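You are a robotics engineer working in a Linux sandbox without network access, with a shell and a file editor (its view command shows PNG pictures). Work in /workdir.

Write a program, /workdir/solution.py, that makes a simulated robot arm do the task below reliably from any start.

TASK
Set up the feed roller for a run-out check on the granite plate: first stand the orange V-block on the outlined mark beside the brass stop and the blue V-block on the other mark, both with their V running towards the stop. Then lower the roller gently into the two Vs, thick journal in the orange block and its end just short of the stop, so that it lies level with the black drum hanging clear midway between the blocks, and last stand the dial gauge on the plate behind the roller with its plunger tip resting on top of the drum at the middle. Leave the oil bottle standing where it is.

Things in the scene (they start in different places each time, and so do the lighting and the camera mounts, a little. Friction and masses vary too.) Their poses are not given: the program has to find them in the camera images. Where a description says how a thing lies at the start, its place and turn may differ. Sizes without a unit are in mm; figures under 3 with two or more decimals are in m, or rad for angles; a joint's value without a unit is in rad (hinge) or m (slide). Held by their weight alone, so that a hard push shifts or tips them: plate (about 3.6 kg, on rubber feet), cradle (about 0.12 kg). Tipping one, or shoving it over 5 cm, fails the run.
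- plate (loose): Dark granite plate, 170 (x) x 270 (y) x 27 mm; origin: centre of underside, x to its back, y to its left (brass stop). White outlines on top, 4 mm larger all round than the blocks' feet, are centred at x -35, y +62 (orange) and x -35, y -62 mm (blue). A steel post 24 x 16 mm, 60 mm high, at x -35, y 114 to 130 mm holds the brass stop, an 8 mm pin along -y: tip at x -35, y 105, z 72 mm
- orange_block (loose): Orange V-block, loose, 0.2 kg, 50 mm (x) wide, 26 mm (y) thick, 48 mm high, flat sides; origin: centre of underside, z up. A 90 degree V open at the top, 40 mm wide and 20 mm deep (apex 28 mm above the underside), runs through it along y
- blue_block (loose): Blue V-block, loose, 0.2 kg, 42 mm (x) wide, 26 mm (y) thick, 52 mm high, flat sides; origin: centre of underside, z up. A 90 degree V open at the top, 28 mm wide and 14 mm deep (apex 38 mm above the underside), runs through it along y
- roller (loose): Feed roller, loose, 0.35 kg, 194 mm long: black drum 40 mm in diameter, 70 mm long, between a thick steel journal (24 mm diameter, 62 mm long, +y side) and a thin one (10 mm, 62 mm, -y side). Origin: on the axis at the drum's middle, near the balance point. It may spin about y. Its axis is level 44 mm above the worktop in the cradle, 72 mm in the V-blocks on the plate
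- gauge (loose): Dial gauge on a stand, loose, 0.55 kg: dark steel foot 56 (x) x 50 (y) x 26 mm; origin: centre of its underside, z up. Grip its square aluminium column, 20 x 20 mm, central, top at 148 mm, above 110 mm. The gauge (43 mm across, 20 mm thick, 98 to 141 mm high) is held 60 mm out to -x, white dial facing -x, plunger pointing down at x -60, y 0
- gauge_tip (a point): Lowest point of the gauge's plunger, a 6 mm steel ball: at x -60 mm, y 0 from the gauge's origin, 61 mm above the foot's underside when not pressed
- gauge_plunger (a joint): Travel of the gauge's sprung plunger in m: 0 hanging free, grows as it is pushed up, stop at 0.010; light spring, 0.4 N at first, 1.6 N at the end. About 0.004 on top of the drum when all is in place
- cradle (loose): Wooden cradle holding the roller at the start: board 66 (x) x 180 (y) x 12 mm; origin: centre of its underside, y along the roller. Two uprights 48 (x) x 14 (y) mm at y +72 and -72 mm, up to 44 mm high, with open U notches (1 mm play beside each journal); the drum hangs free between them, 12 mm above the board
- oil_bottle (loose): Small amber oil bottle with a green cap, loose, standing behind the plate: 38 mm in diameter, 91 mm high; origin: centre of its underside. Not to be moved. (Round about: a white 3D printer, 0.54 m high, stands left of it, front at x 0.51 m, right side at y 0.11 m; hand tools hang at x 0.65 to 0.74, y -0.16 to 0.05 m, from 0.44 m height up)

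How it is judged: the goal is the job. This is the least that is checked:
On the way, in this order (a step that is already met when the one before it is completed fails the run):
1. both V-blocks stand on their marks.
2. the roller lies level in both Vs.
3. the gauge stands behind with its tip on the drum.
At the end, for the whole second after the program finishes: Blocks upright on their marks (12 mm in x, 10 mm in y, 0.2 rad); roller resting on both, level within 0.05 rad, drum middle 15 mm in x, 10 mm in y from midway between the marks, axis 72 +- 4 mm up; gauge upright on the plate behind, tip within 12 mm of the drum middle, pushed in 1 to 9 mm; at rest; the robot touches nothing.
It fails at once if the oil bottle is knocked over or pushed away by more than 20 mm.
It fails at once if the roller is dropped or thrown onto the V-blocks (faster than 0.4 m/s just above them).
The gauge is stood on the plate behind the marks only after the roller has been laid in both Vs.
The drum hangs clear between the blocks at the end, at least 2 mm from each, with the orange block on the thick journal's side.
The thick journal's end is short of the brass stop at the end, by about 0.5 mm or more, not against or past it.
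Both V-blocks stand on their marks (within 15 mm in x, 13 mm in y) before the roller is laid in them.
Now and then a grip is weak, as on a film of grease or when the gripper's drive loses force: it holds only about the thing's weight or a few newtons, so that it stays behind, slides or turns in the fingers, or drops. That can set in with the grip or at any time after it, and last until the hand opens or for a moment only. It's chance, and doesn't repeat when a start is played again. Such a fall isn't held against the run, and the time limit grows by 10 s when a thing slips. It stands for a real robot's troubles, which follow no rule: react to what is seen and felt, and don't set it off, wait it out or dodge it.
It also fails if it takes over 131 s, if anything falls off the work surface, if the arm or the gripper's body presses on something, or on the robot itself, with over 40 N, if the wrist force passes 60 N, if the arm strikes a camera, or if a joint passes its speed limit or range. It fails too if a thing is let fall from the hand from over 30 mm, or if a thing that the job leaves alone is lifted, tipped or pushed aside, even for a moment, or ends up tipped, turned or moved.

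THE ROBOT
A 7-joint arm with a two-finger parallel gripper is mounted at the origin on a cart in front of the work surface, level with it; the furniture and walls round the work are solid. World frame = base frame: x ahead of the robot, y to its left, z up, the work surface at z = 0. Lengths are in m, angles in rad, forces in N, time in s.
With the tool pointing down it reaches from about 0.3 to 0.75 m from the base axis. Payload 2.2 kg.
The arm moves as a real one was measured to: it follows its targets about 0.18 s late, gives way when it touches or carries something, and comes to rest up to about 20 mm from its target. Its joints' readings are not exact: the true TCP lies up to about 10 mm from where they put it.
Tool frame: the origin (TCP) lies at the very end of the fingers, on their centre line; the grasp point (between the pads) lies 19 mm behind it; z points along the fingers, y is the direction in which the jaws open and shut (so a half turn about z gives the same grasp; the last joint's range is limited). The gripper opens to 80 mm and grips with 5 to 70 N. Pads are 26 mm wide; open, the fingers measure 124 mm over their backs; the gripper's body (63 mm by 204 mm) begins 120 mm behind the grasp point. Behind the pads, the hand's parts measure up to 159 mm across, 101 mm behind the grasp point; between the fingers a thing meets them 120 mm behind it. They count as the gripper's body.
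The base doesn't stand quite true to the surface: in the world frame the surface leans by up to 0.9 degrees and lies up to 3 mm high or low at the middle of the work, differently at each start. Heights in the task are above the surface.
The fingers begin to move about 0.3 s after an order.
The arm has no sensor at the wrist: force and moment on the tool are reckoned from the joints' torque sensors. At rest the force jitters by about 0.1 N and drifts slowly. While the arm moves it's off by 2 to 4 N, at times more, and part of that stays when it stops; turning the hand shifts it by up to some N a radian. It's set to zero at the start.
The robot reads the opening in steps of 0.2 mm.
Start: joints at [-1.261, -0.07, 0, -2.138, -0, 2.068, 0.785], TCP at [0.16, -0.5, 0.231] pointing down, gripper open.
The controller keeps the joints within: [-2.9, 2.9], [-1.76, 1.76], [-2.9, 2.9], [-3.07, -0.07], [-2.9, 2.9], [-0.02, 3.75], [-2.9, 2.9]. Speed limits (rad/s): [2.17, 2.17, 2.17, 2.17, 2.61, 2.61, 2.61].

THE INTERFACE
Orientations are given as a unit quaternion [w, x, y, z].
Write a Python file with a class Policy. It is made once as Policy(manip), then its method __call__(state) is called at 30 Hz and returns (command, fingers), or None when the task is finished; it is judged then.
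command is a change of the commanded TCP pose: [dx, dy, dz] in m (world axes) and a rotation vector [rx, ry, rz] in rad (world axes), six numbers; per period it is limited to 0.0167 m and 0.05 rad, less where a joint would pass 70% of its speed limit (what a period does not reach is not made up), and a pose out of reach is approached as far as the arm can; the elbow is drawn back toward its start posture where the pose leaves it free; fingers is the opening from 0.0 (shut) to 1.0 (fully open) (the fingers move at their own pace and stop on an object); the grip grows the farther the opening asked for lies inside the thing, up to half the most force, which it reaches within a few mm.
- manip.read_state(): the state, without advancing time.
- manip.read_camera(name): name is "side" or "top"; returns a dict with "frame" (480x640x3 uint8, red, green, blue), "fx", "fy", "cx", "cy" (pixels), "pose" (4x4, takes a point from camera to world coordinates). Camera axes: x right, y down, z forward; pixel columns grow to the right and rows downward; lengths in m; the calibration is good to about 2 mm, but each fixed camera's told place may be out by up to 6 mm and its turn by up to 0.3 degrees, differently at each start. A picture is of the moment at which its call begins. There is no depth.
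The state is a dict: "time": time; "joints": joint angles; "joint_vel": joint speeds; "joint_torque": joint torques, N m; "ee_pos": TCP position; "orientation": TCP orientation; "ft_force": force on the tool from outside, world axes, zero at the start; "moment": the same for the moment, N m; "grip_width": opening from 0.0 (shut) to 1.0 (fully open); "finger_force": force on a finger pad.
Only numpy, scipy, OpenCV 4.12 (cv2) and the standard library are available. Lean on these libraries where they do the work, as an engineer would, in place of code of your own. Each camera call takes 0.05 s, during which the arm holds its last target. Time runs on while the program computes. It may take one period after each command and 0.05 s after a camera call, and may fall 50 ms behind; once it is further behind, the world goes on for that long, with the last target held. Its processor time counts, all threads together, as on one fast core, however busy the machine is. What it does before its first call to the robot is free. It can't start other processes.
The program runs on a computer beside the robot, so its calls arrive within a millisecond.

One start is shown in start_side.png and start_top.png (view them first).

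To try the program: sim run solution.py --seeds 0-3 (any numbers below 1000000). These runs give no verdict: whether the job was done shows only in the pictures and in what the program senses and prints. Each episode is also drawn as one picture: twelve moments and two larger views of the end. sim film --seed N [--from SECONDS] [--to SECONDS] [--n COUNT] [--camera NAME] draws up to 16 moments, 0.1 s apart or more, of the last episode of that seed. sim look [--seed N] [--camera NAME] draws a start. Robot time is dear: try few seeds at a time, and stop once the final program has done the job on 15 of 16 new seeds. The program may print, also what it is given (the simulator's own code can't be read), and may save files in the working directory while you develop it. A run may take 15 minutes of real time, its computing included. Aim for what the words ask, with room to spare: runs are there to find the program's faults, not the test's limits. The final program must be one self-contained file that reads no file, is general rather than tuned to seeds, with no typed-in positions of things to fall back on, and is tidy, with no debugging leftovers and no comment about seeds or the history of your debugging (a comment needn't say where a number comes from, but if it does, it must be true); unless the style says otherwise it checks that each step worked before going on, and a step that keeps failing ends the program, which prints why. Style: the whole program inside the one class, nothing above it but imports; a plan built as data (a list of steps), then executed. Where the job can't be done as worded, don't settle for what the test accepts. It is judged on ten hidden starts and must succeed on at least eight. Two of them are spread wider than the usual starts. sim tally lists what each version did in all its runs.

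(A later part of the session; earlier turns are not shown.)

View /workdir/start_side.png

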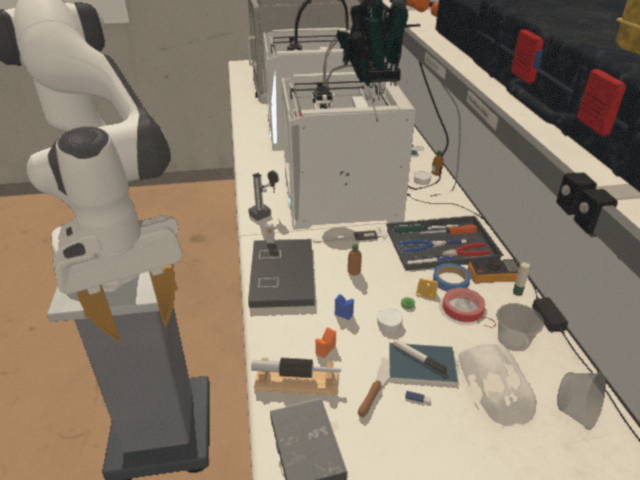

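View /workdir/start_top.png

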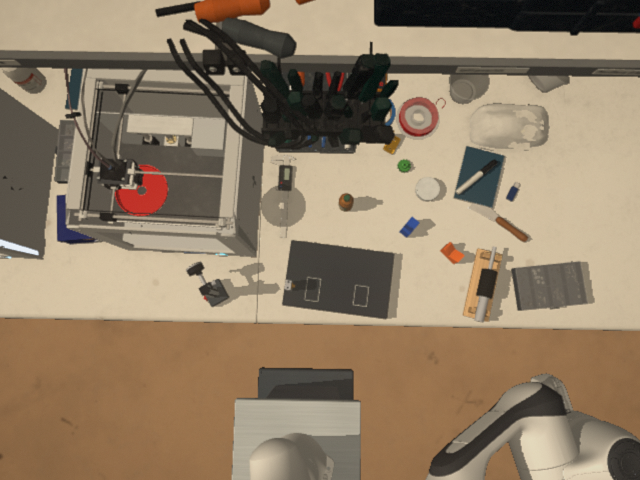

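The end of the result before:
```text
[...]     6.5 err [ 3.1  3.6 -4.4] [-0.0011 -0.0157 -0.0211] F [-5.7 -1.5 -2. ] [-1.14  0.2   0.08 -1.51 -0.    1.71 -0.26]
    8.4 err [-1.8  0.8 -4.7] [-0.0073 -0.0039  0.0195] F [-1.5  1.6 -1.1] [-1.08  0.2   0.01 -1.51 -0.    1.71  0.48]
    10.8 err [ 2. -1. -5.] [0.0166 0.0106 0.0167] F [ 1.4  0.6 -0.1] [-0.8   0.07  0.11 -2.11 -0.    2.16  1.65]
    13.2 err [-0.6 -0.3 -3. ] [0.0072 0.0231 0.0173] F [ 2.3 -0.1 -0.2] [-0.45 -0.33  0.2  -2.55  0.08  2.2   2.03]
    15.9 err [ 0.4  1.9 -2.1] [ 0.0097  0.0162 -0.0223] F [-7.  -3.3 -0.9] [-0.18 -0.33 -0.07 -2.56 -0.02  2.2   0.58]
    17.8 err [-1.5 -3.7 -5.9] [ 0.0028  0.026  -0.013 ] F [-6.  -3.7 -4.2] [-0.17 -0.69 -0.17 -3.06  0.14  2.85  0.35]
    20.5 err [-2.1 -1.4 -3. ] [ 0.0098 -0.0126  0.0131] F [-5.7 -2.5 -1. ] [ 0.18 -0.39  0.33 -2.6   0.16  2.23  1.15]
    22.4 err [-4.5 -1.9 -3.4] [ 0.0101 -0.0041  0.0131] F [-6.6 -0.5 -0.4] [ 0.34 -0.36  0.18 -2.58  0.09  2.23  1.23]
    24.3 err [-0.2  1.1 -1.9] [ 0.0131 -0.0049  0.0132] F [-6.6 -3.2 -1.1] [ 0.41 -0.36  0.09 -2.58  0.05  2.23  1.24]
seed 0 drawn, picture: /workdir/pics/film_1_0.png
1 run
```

```bash
cd /workdir; python3 -c "
import pickle,cv2,numpy as np
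log,sh=pickle.load(open('data/p1.pkl','rb'))
def pr(c,p):
    q=np.linalg.inv(c['pose'])@np.r_[p,1];return np.array([c['fx']*q[0]/q[2]+c['cx'],c['fy']*q[1]/q[2]+c['cy']])
T=[]
for i in [0,1,2,3,4,5,6,7,8,9]:
  st,t,s=sh[i]
  for c in (t,s):
    u=pr(c,st['ee_pos']);im=cv2.getRectSubPix(c['frame'],(128,128),(float(u[0]),float(u[1]-(30 if c is s else 0))))
    im=cv2.resize(im,None,fx=3,fy=3,interpolation=cv2.INTER_CUBIC);cv2.circle(im,(192,192+(90 if c is s else 0)),2,(255,0,0),-1);T.append(im[...,::-1])
cv2.imwrite('m.png',np.vstack([np.hstack(T[i*4:i*4+4]) for i in range(5)]))
"
```

View /workdir/m.png

View /workdir/pics/film_1_0.png

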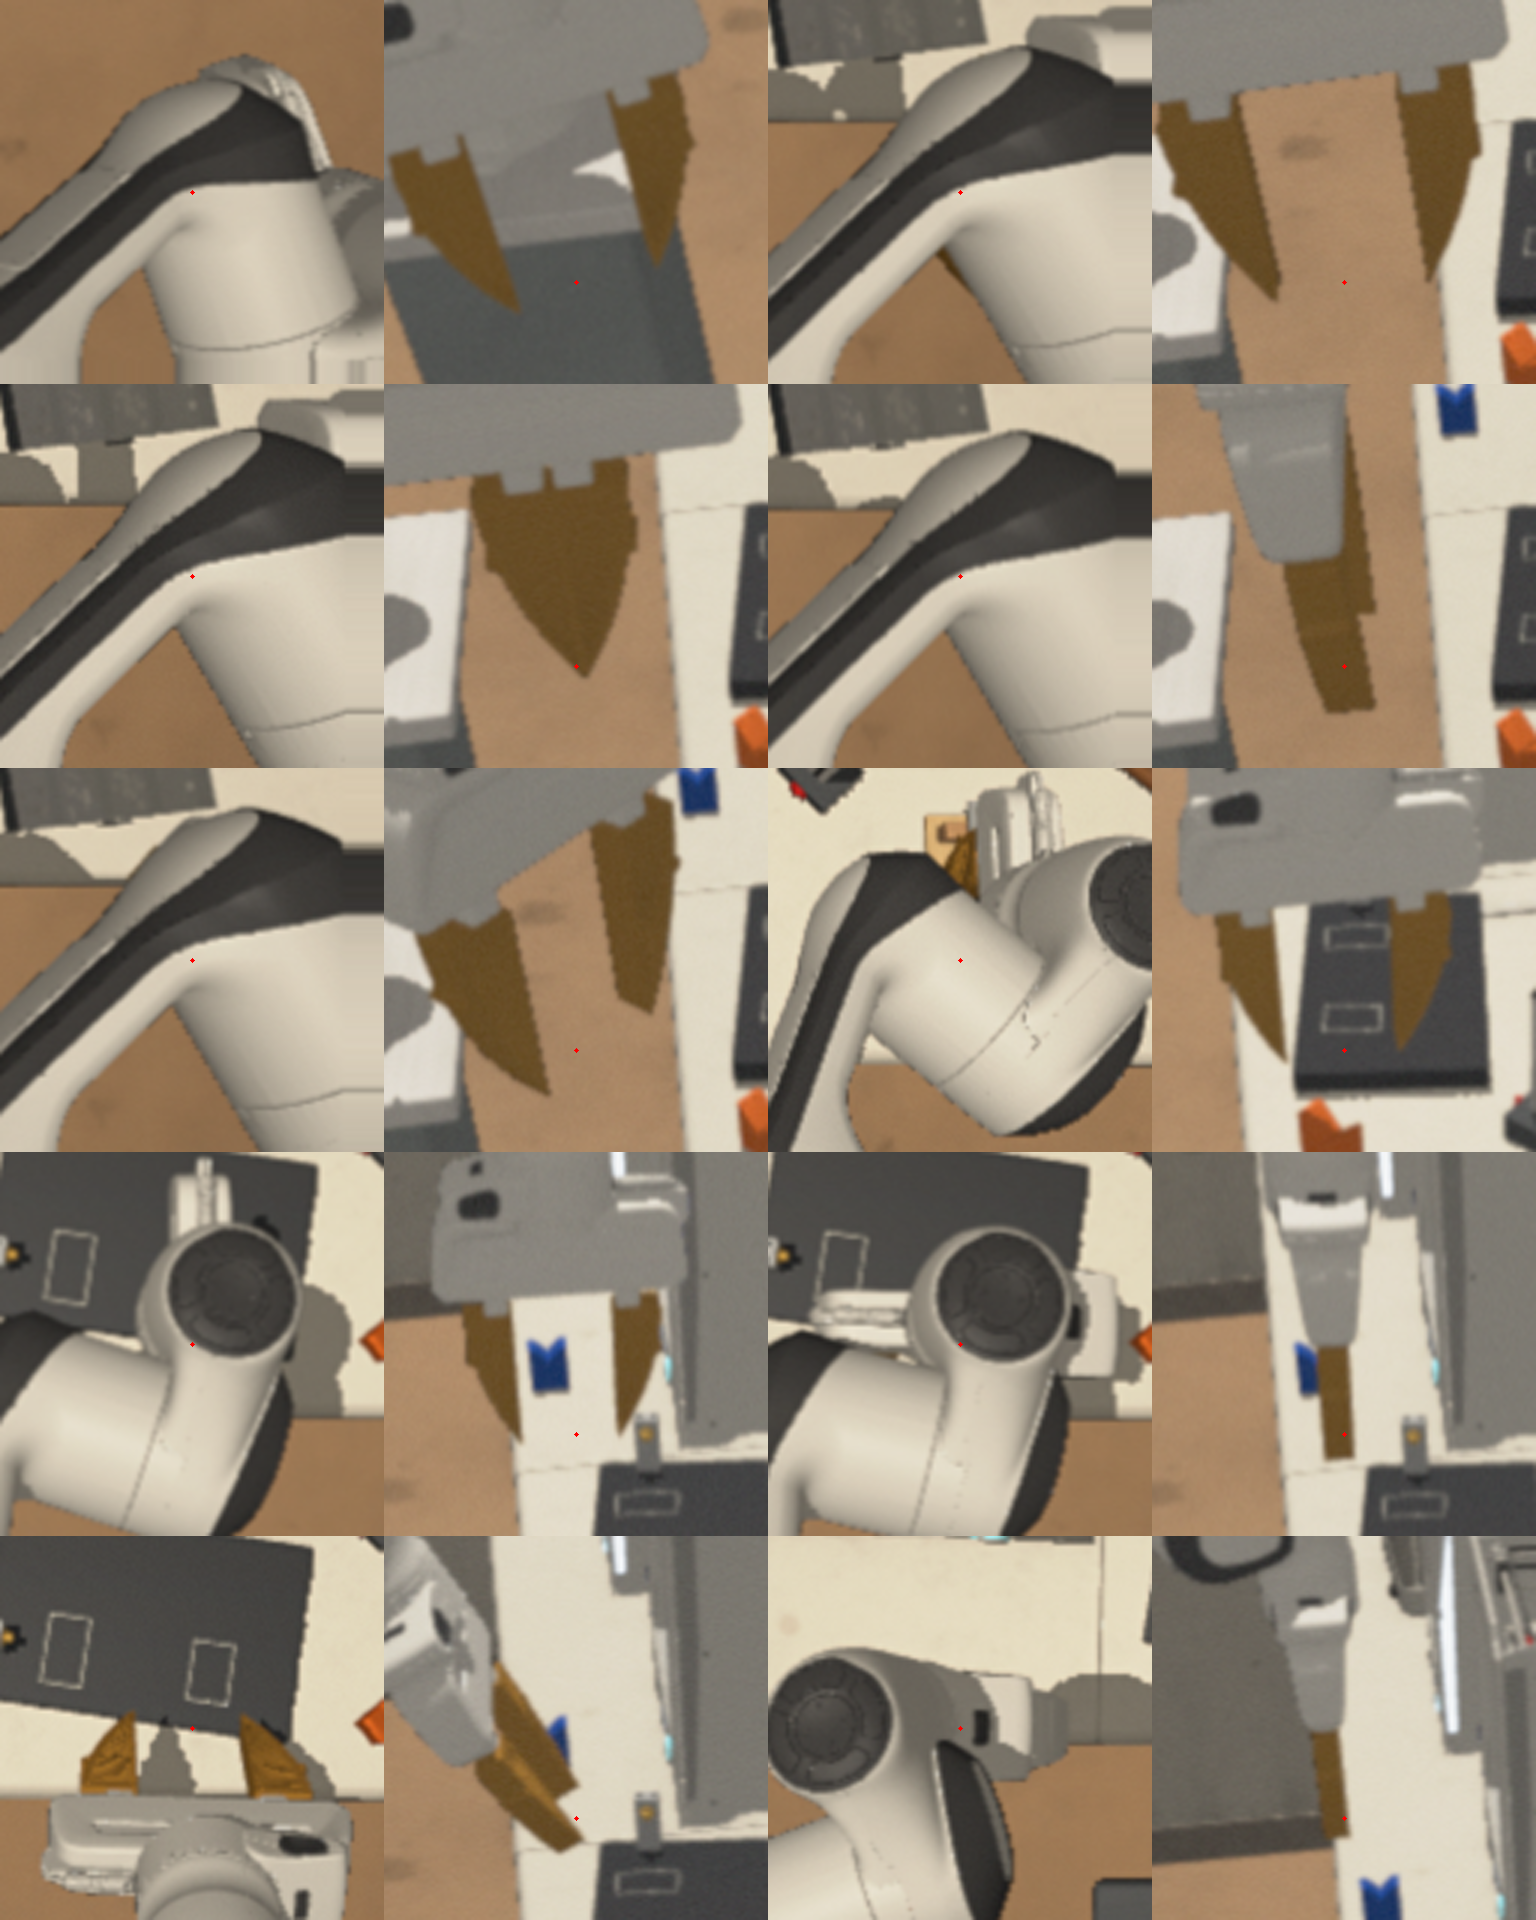

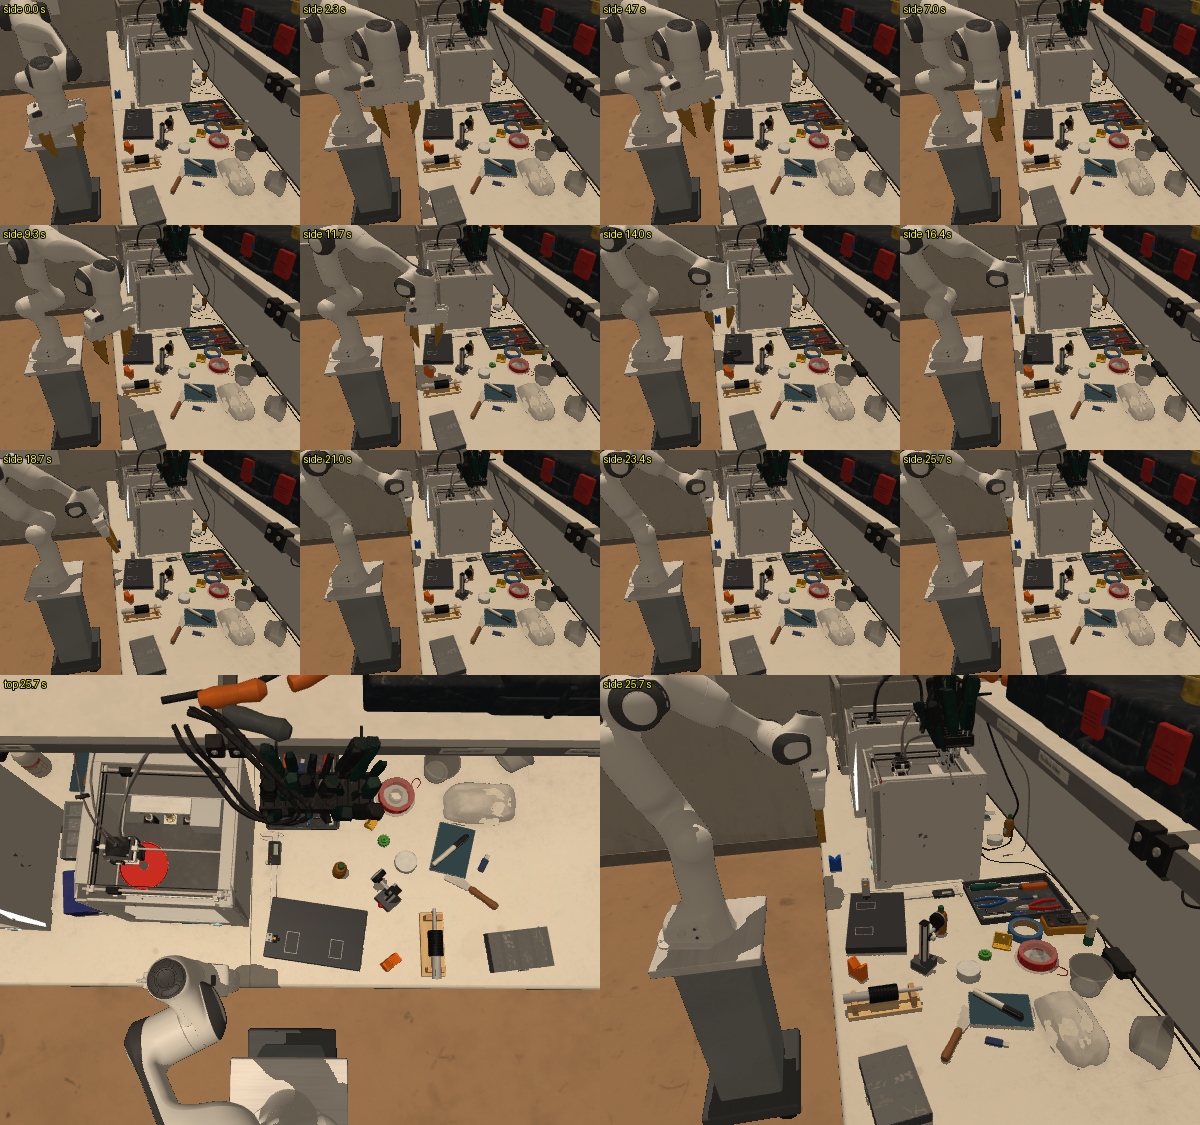

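```bash
cd /workdir; cat > dev/grab.py <<'E'
import pickle,glob
class Policy:
    def __init__(s,m): s.m=m
    def __call__(s,st):
        c=(s.m.read_camera('top'),s.m.read_camera('side'))
        pickle.dump(c,open('/workdir/data/start_%d.pkl'%int(abs(c[0]['pose'][0,3])*1e7),'wb')); print(int(abs(c[0]['pose'][0,3])*1e7)); return None
E
sim run dev/grab.py --seeds 0-23 | grep -A2 ran | grep -v peaks| tr '\n' ' ' ; sim tally | tail -5; ls data | wc -l
cat > dev/u.py <<'E'
import pickle,cv2,numpy as np
from scipy.spatial.transform import Rotation as R
def pr(c,P):
    q=(np.asarray(P)-c['pose'][:3,3])@c['pose'][:3,:3];return np.stack([c['fx']*q[...,0]/q[...,2]+c['cx'],c['fy']*q[...,1]/q[...,2]+c['cy']],-1)
def fk(q):
    T=np.eye(4)
    for (a,d,al),t in zip([(0,.333,0),(0,0,-1),(0,.316,1),(.0825,0,1),(-.0825,.384,-1),(0,0,1),(.088,0,1)],q):
        al*=np.pi/2;ca,sa,c,s=np.cos(al),np.sin(al),np.cos(t),np.sin(t)
        T=T@np.array([[c,-s,0,a],[s*ca,c*ca,-sa,-d*sa],[s*sa,c*sa,ca,d*ca],[0,0,0,1]])
    return T
def tcp(st):
    T=np.eye(4);T[:3,:3]=R.from_quat(st['orientation'],scalar_first=True).as_matrix();T[:3,3]=st['ee_pos'];return T
E
cd dev; python3 -c "
from u import *
np.set_printoptions(precision=5,suppress=True)
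log,sh=pickle.load(open('../data/p1.pkl','rb'))
for i in (0,4,9): print(np.linalg.inv(fk(sh[i][0]['joints']))@tcp(sh[i][0]))
o=[]
for i in (1,2,5,6):
    st,t,s=sh[i];T=tcp(st)
    y,z=np.meshgrid(np.arange(-.1,.1,.00025),np.arange(-.16,.02,.00025))
    P=np.stack([0*y+.013,y,z],-1)@T[:3,:3].T+T[:3,3];u=pr(s,P).astype('f4')
    im=cv2.remap(s['frame'],u[...,0],u[...,1],cv2.INTER_CUBIC);im[::40,::4]=255;im[::4,::40]=255;im[640]=0;im[:,400]=0;o.append(im[...,::-1]);print(st['grip_width'])
cv2.imwrite('../m.png',np.vstack([np.hstack(o[:2]),np.hstack(o[2:])]))
for st,p in log[20:100:3]: print(round(st['time'],2),st['ee_pos'],p,st['ft_force'],round(st['grip_width'],3))
"
```

View /workdir/m.png

```text
seed 0: ran (1.4 s)   printed: -- seed 1: ran (1.4 s)   printed: -- seed 2: ran (1.4 s)   printed: -- seed 3: ran (1.4 s)   printed: -- seed 4: ran (1.4 s)   printed: -- seed 5: ran (1.4 s)   printed: -- seed 6: ran (1.4 s)   printed: -- seed 7: ran (1.4 s)   printed: -- seed 8: ran (1.4 s)   printed: -- seed 9: ran (1.4 s)   printed: -- seed 10: ran (1.4 s)   printed: -- seed 11: ran (1.4 s)   printed: -- seed 12: ran (1.4 s)   printed: -- seed 13: ran (1.4 s)   printed: -- seed 14: ran (1.4 s)   printed: -- seed 15: ran (1.4 s)   printed: -- seed 16: ran (1.4 s)   printed: -- seed 17: ran (1.4 s)   printed: -- seed 18: ran (1.4 s)   printed: -- seed 19: ran (1.4 s)   printed: -- seed 20: ran (1.4 s)   printed: -- seed 21: ran (1.4 s)   printed: -- seed 22: ran (1.4 s)   printed: -- seed 23: ran (1.4 s)   printed: version 1, dev/probe1.py: 1 runs, on seeds 0; peak wrist force 1 N, highest fall 0 mm, largest shift of a thing to be left alone 0 mm
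version 2, dev/grab.py: 24 runs, on seeds 0-23; peak wrist force 0 N, highest fall 0 mm, largest shift of a thing to be left alone 0 mm
The program as it stands hasn't run.
25
[[ 0.70739  0.70683 -0.      -0.     ]
 [-0.70683  0.70739 -0.      -0.     ]
 [ 0.       0.       1.       0.3123 ]
 [ 0.       0.       0.       1.     ]]
[[ 0.70739  0.70683 -0.       0.     ]
 [-0.70683  0.70739 -0.      -0.     ]
 [-0.       0.       1.       0.3123 ]
 [ 0.       0.       0.       1.     ]]
[[ 0.70739  0.70683 -0.      -0.     ]
 [-0.70683  0.70739 -0.      -0.     ]
 [ 0.       0.       1.       0.3123 ]
 [ 0.       0.       0.       1.     ]]
0.9995527950310558
0.004670807453416148
0.9995527950310558
0.9995527950310558
0.77 [ 0.1897  -0.50679  0.25613] [ 0.21826 -0.52038  0.28001] [-1.7475   1.57551 -0.43224] 1.0
0.87 [ 0.20302 -0.51048  0.26787] [ 0.23223 -0.52544  0.29197] [-0.28412 -0.71726 -0.55626] 1.0
0.97 [ 0.21698 -0.51474  0.27981] [ 0.24612 -0.53048  0.30386] [ 0.0666   0.75655 -2.25681] 1.0
1.07 [ 0.23118 -0.51932  0.29165] [ 0.25943 -0.5353   0.31526] [ 0.04455 -0.14006 -0.58034] 1.0
1.17 [ 0.24522 -0.52397  0.30315] [ 0.27166 -0.53973  0.32573] [-0.42476  0.34    -0.3598 ] 1.0
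1.27 [ 0.25868 -0.5285   0.31404] [ 0.28231 -0.54359  0.33485] [ 0.45265 -0.50857  0.86046] 1.0
1.37 [ 0.27103 -0.53276  0.32393] [ 0.29088 -0.54669  0.34219] [-0.30915  1.09812 -1.41522] 1.0
1.47 [ 0.28174 -0.53667  0.33239] [ 0.29687 -0.54887  0.34732] [ 1.33307  0.1669  -0.47448] 1.0
1.57 [ 0.29029 -0.54014  0.33897] [ 0.2998  -0.54993  0.34982] [-0.93814  0.46862 -1.02344] 1.0
1.67 [ 0.29632 -0.54303  0.34324] [ 0.3  -0.55  0.35] [ 1.89585  2.11334 -2.23371] 1.0
1.77 [ 0.29948 -0.54522  0.34501] [ 0.3  -0.55  0.35] [ 1.82102  1.26686 -3.14984] 1.0
1.87 [ 0.30042 -0.54662  0.34514] [ 0.3  -0.55  0.35] [ 1.61848  0.82168 -2.30186] 1.0
1.97 [ 0.30073 -0.54722  0.34492] [ 0.3  -0.55  0.35] [ 2.34545  1.2896  -2.46692] 1.0
2.07 [ 0.30081 -0.54738  0.34491] [ 0.3  -0.55  0.35] [ 2.2842   1.44716 -2.9925 ] 1.0
2.17 [ 0.30082 -0.54738  0.34509] [ 0.3  -0.55  0.35] [ 2.18043  1.83089 -3.31568] 1.0
2.27 [ 0.30083 -0.5474   0.34525] [ 0.3  -0.55  0.35] [ 1.60835  1.78044 -3.04552] 1.0
2.37 [ 0.30079 -0.54744  0.34531] [ 0.3  -0.55  0.35] [ 1.60643  1.78843 -3.46342] 1.0
2.57 [ 0.30073 -0.54747  0.3453 ] [ 0.3  -0.55  0.35] [ 1.81706  1.6872  -3.32838] 1.0
2.67 [ 0.30072 -0.54748  0.34529] [ 0.3  -0.55  0.35] [ 1.84603  1.75436 -3.35425] 1.0
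2.77 [ 0.30065 -0.54752  0.34529] [ 0.3  -0.55  0.35] [ 1.87367  1.69471 -3.50449] 1.0
2.87 [ 0.30059 -0.54756  0.34528] [ 0.3  -0.55  0.35] [ 1.6269   1.33497 -3.35353] 0.958
2.97 [ 0.30053 -0.54759  0.34527] [ 0.3  -0.55  0.35] [ 2.00805  1.61023 -3.12243] 0.845
3.07 [ 0.30048 -0.54763  0.34527] [ 0.3  -0.55  0.35] [ 2.4475   1.63557 -3.41646] 0.722
3.17 [ 0.30043 -0.54766  0.34527] [ 0.3  -0.55  0.35] [ 2.43084  1.48047 -3.61822] 0.598
3.27 [ 0.30039 -0.54769  0.34527] [ 0.3  -0.55  0.35] [ 2.51455  1.40058 -3.16259] 0.474
3.37 [ 0.30033 -0.54772  0.34526] [ 0.3  -0.55  0.35] [ 2.21733  1.07578 -3.15346] 0.35
3.47 [ 0.30029 -0.54775  0.34526] [ 0.3  -0.55  0.35] [ 1.87713  1.49425 -3.0586 ] 0.227
```

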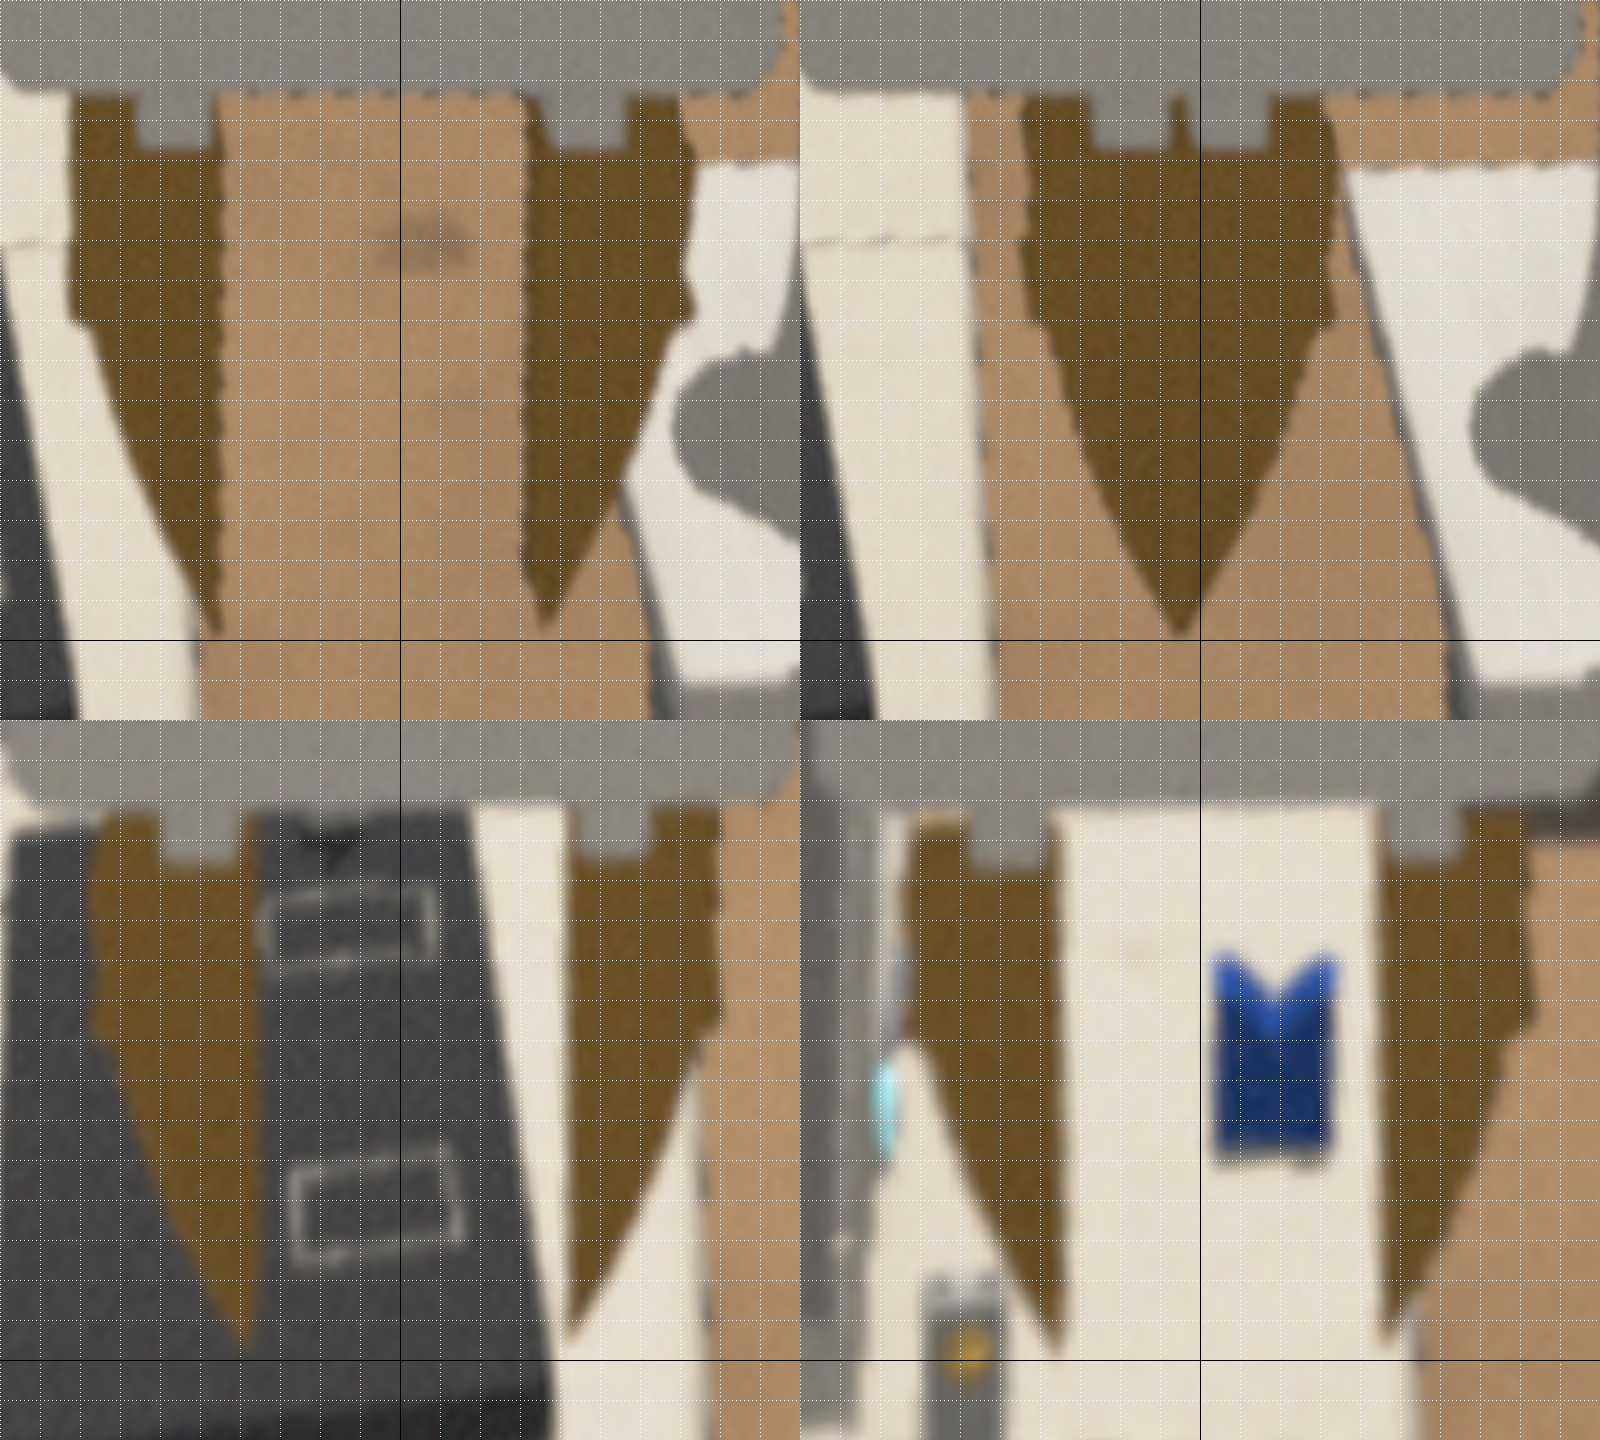

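```bash
cd /workdir/dev; python3 -c "
from u import *
import glob,os
fs=sorted(glob.glob('../data/start_*.pkl'),key=os.path.getmtime)
S=[pickle.load(open(f,'rb')) for f in fs];pickle.dump(S,open('../data/starts.pkl','wb'))
o=[]
for t,s in S[:12]:
    u=pr(s,[.48,-.12,.03]);o.append(cv2.resize(cv2.getRectSubPix(s['frame'],(160,250),(float(u[0]),float(u[1]))),None,fx=3,fy=3,interpolation=cv2.INTER_CUBIC)[...,::-1])
cv2.imwrite('../m.png',np.vstack([np.hstack(o[i*4:i*4+4]) for i in range(3)]))
o=[]
for t,s in S[12:]:
    u=pr(t,[.52,-.12,.0]);o.append(cv2.resize(cv2.getRectSubPix(t['frame'],(400,170),(float(u[0]),float(u[1]))),None,fx=1.5,fy=1.5,interpolation=cv2.INTER_CUBIC)[...,::-1])
cv2.imwrite('../a.png',np.vstack([np.hstack(o[i*3:i*3+3]) for i in range(4)]))
for t,s in S: print(t['pose'][:3,3].round(3),s['pose'][:3,3].round(3),round(t['fx']),round(s['fx']))
"; rm ../data/start_*
```

View /workdir/m.png

View /workdir/a.png

```text
[ 0.355 -0.036  1.435] [ 0.374 -1.249  0.899] 552 532
[ 0.337 -0.058  1.455] [ 0.394 -1.251  0.911] 552 532
[ 0.335 -0.049  1.445] [ 0.36  -1.248  0.911] 552 532
[ 0.372 -0.034  1.43 ] [ 0.403 -1.236  0.932] 552 532
[ 0.369 -0.033  1.429] [ 0.389 -1.233  0.938] 552 532
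[ 0.355 -0.059  1.46 ] [ 0.387 -1.249  0.932] 552 532
[ 0.332 -0.056  1.453] [ 0.403 -1.259  0.899] 552 532
[ 0.346 -0.044  1.424] [ 0.37  -1.272  0.886] 552 532
[ 0.338 -0.029  1.447] [ 0.407 -1.233  0.925] 552 532
[ 0.343 -0.034  1.453] [ 0.402 -1.257  0.921] 552 532
[ 0.359 -0.049  1.461] [ 0.398 -1.227  0.903] 552 532
[ 0.324 -0.031  1.421] [ 0.374 -1.24   0.913] 552 532
[ 0.321 -0.034  1.456] [ 0.388 -1.247  0.934] 552 532
[ 0.321 -0.033  1.424] [ 0.401 -1.223  0.916] 552 532
[ 0.367 -0.057  1.436] [ 0.409 -1.263  0.907] 552 532
[ 0.331 -0.069  1.421] [ 0.404 -1.269  0.907] 552 532
[ 0.347 -0.046  1.423] [ 0.381 -1.273  0.911] 552 532
[ 0.332 -0.033  1.459] [ 0.41  -1.245  0.935] 552 532
[ 0.308 -0.052  1.449] [ 0.367 -1.246  0.937] 552 532
[ 0.324 -0.057  1.451] [ 0.374 -1.234  0.899] 552 532
[ 0.373 -0.038  1.466] [ 0.405 -1.223  0.909] 552 532
[ 0.348 -0.017  1.45 ] [ 0.384 -1.247  0.949] 552 532
[ 0.366 -0.038  1.461] [ 0.386 -1.257  0.92 ] 552 532
[ 0.33  -0.025  1.456] [ 0.382 -1.236  0.927] 552 532
```

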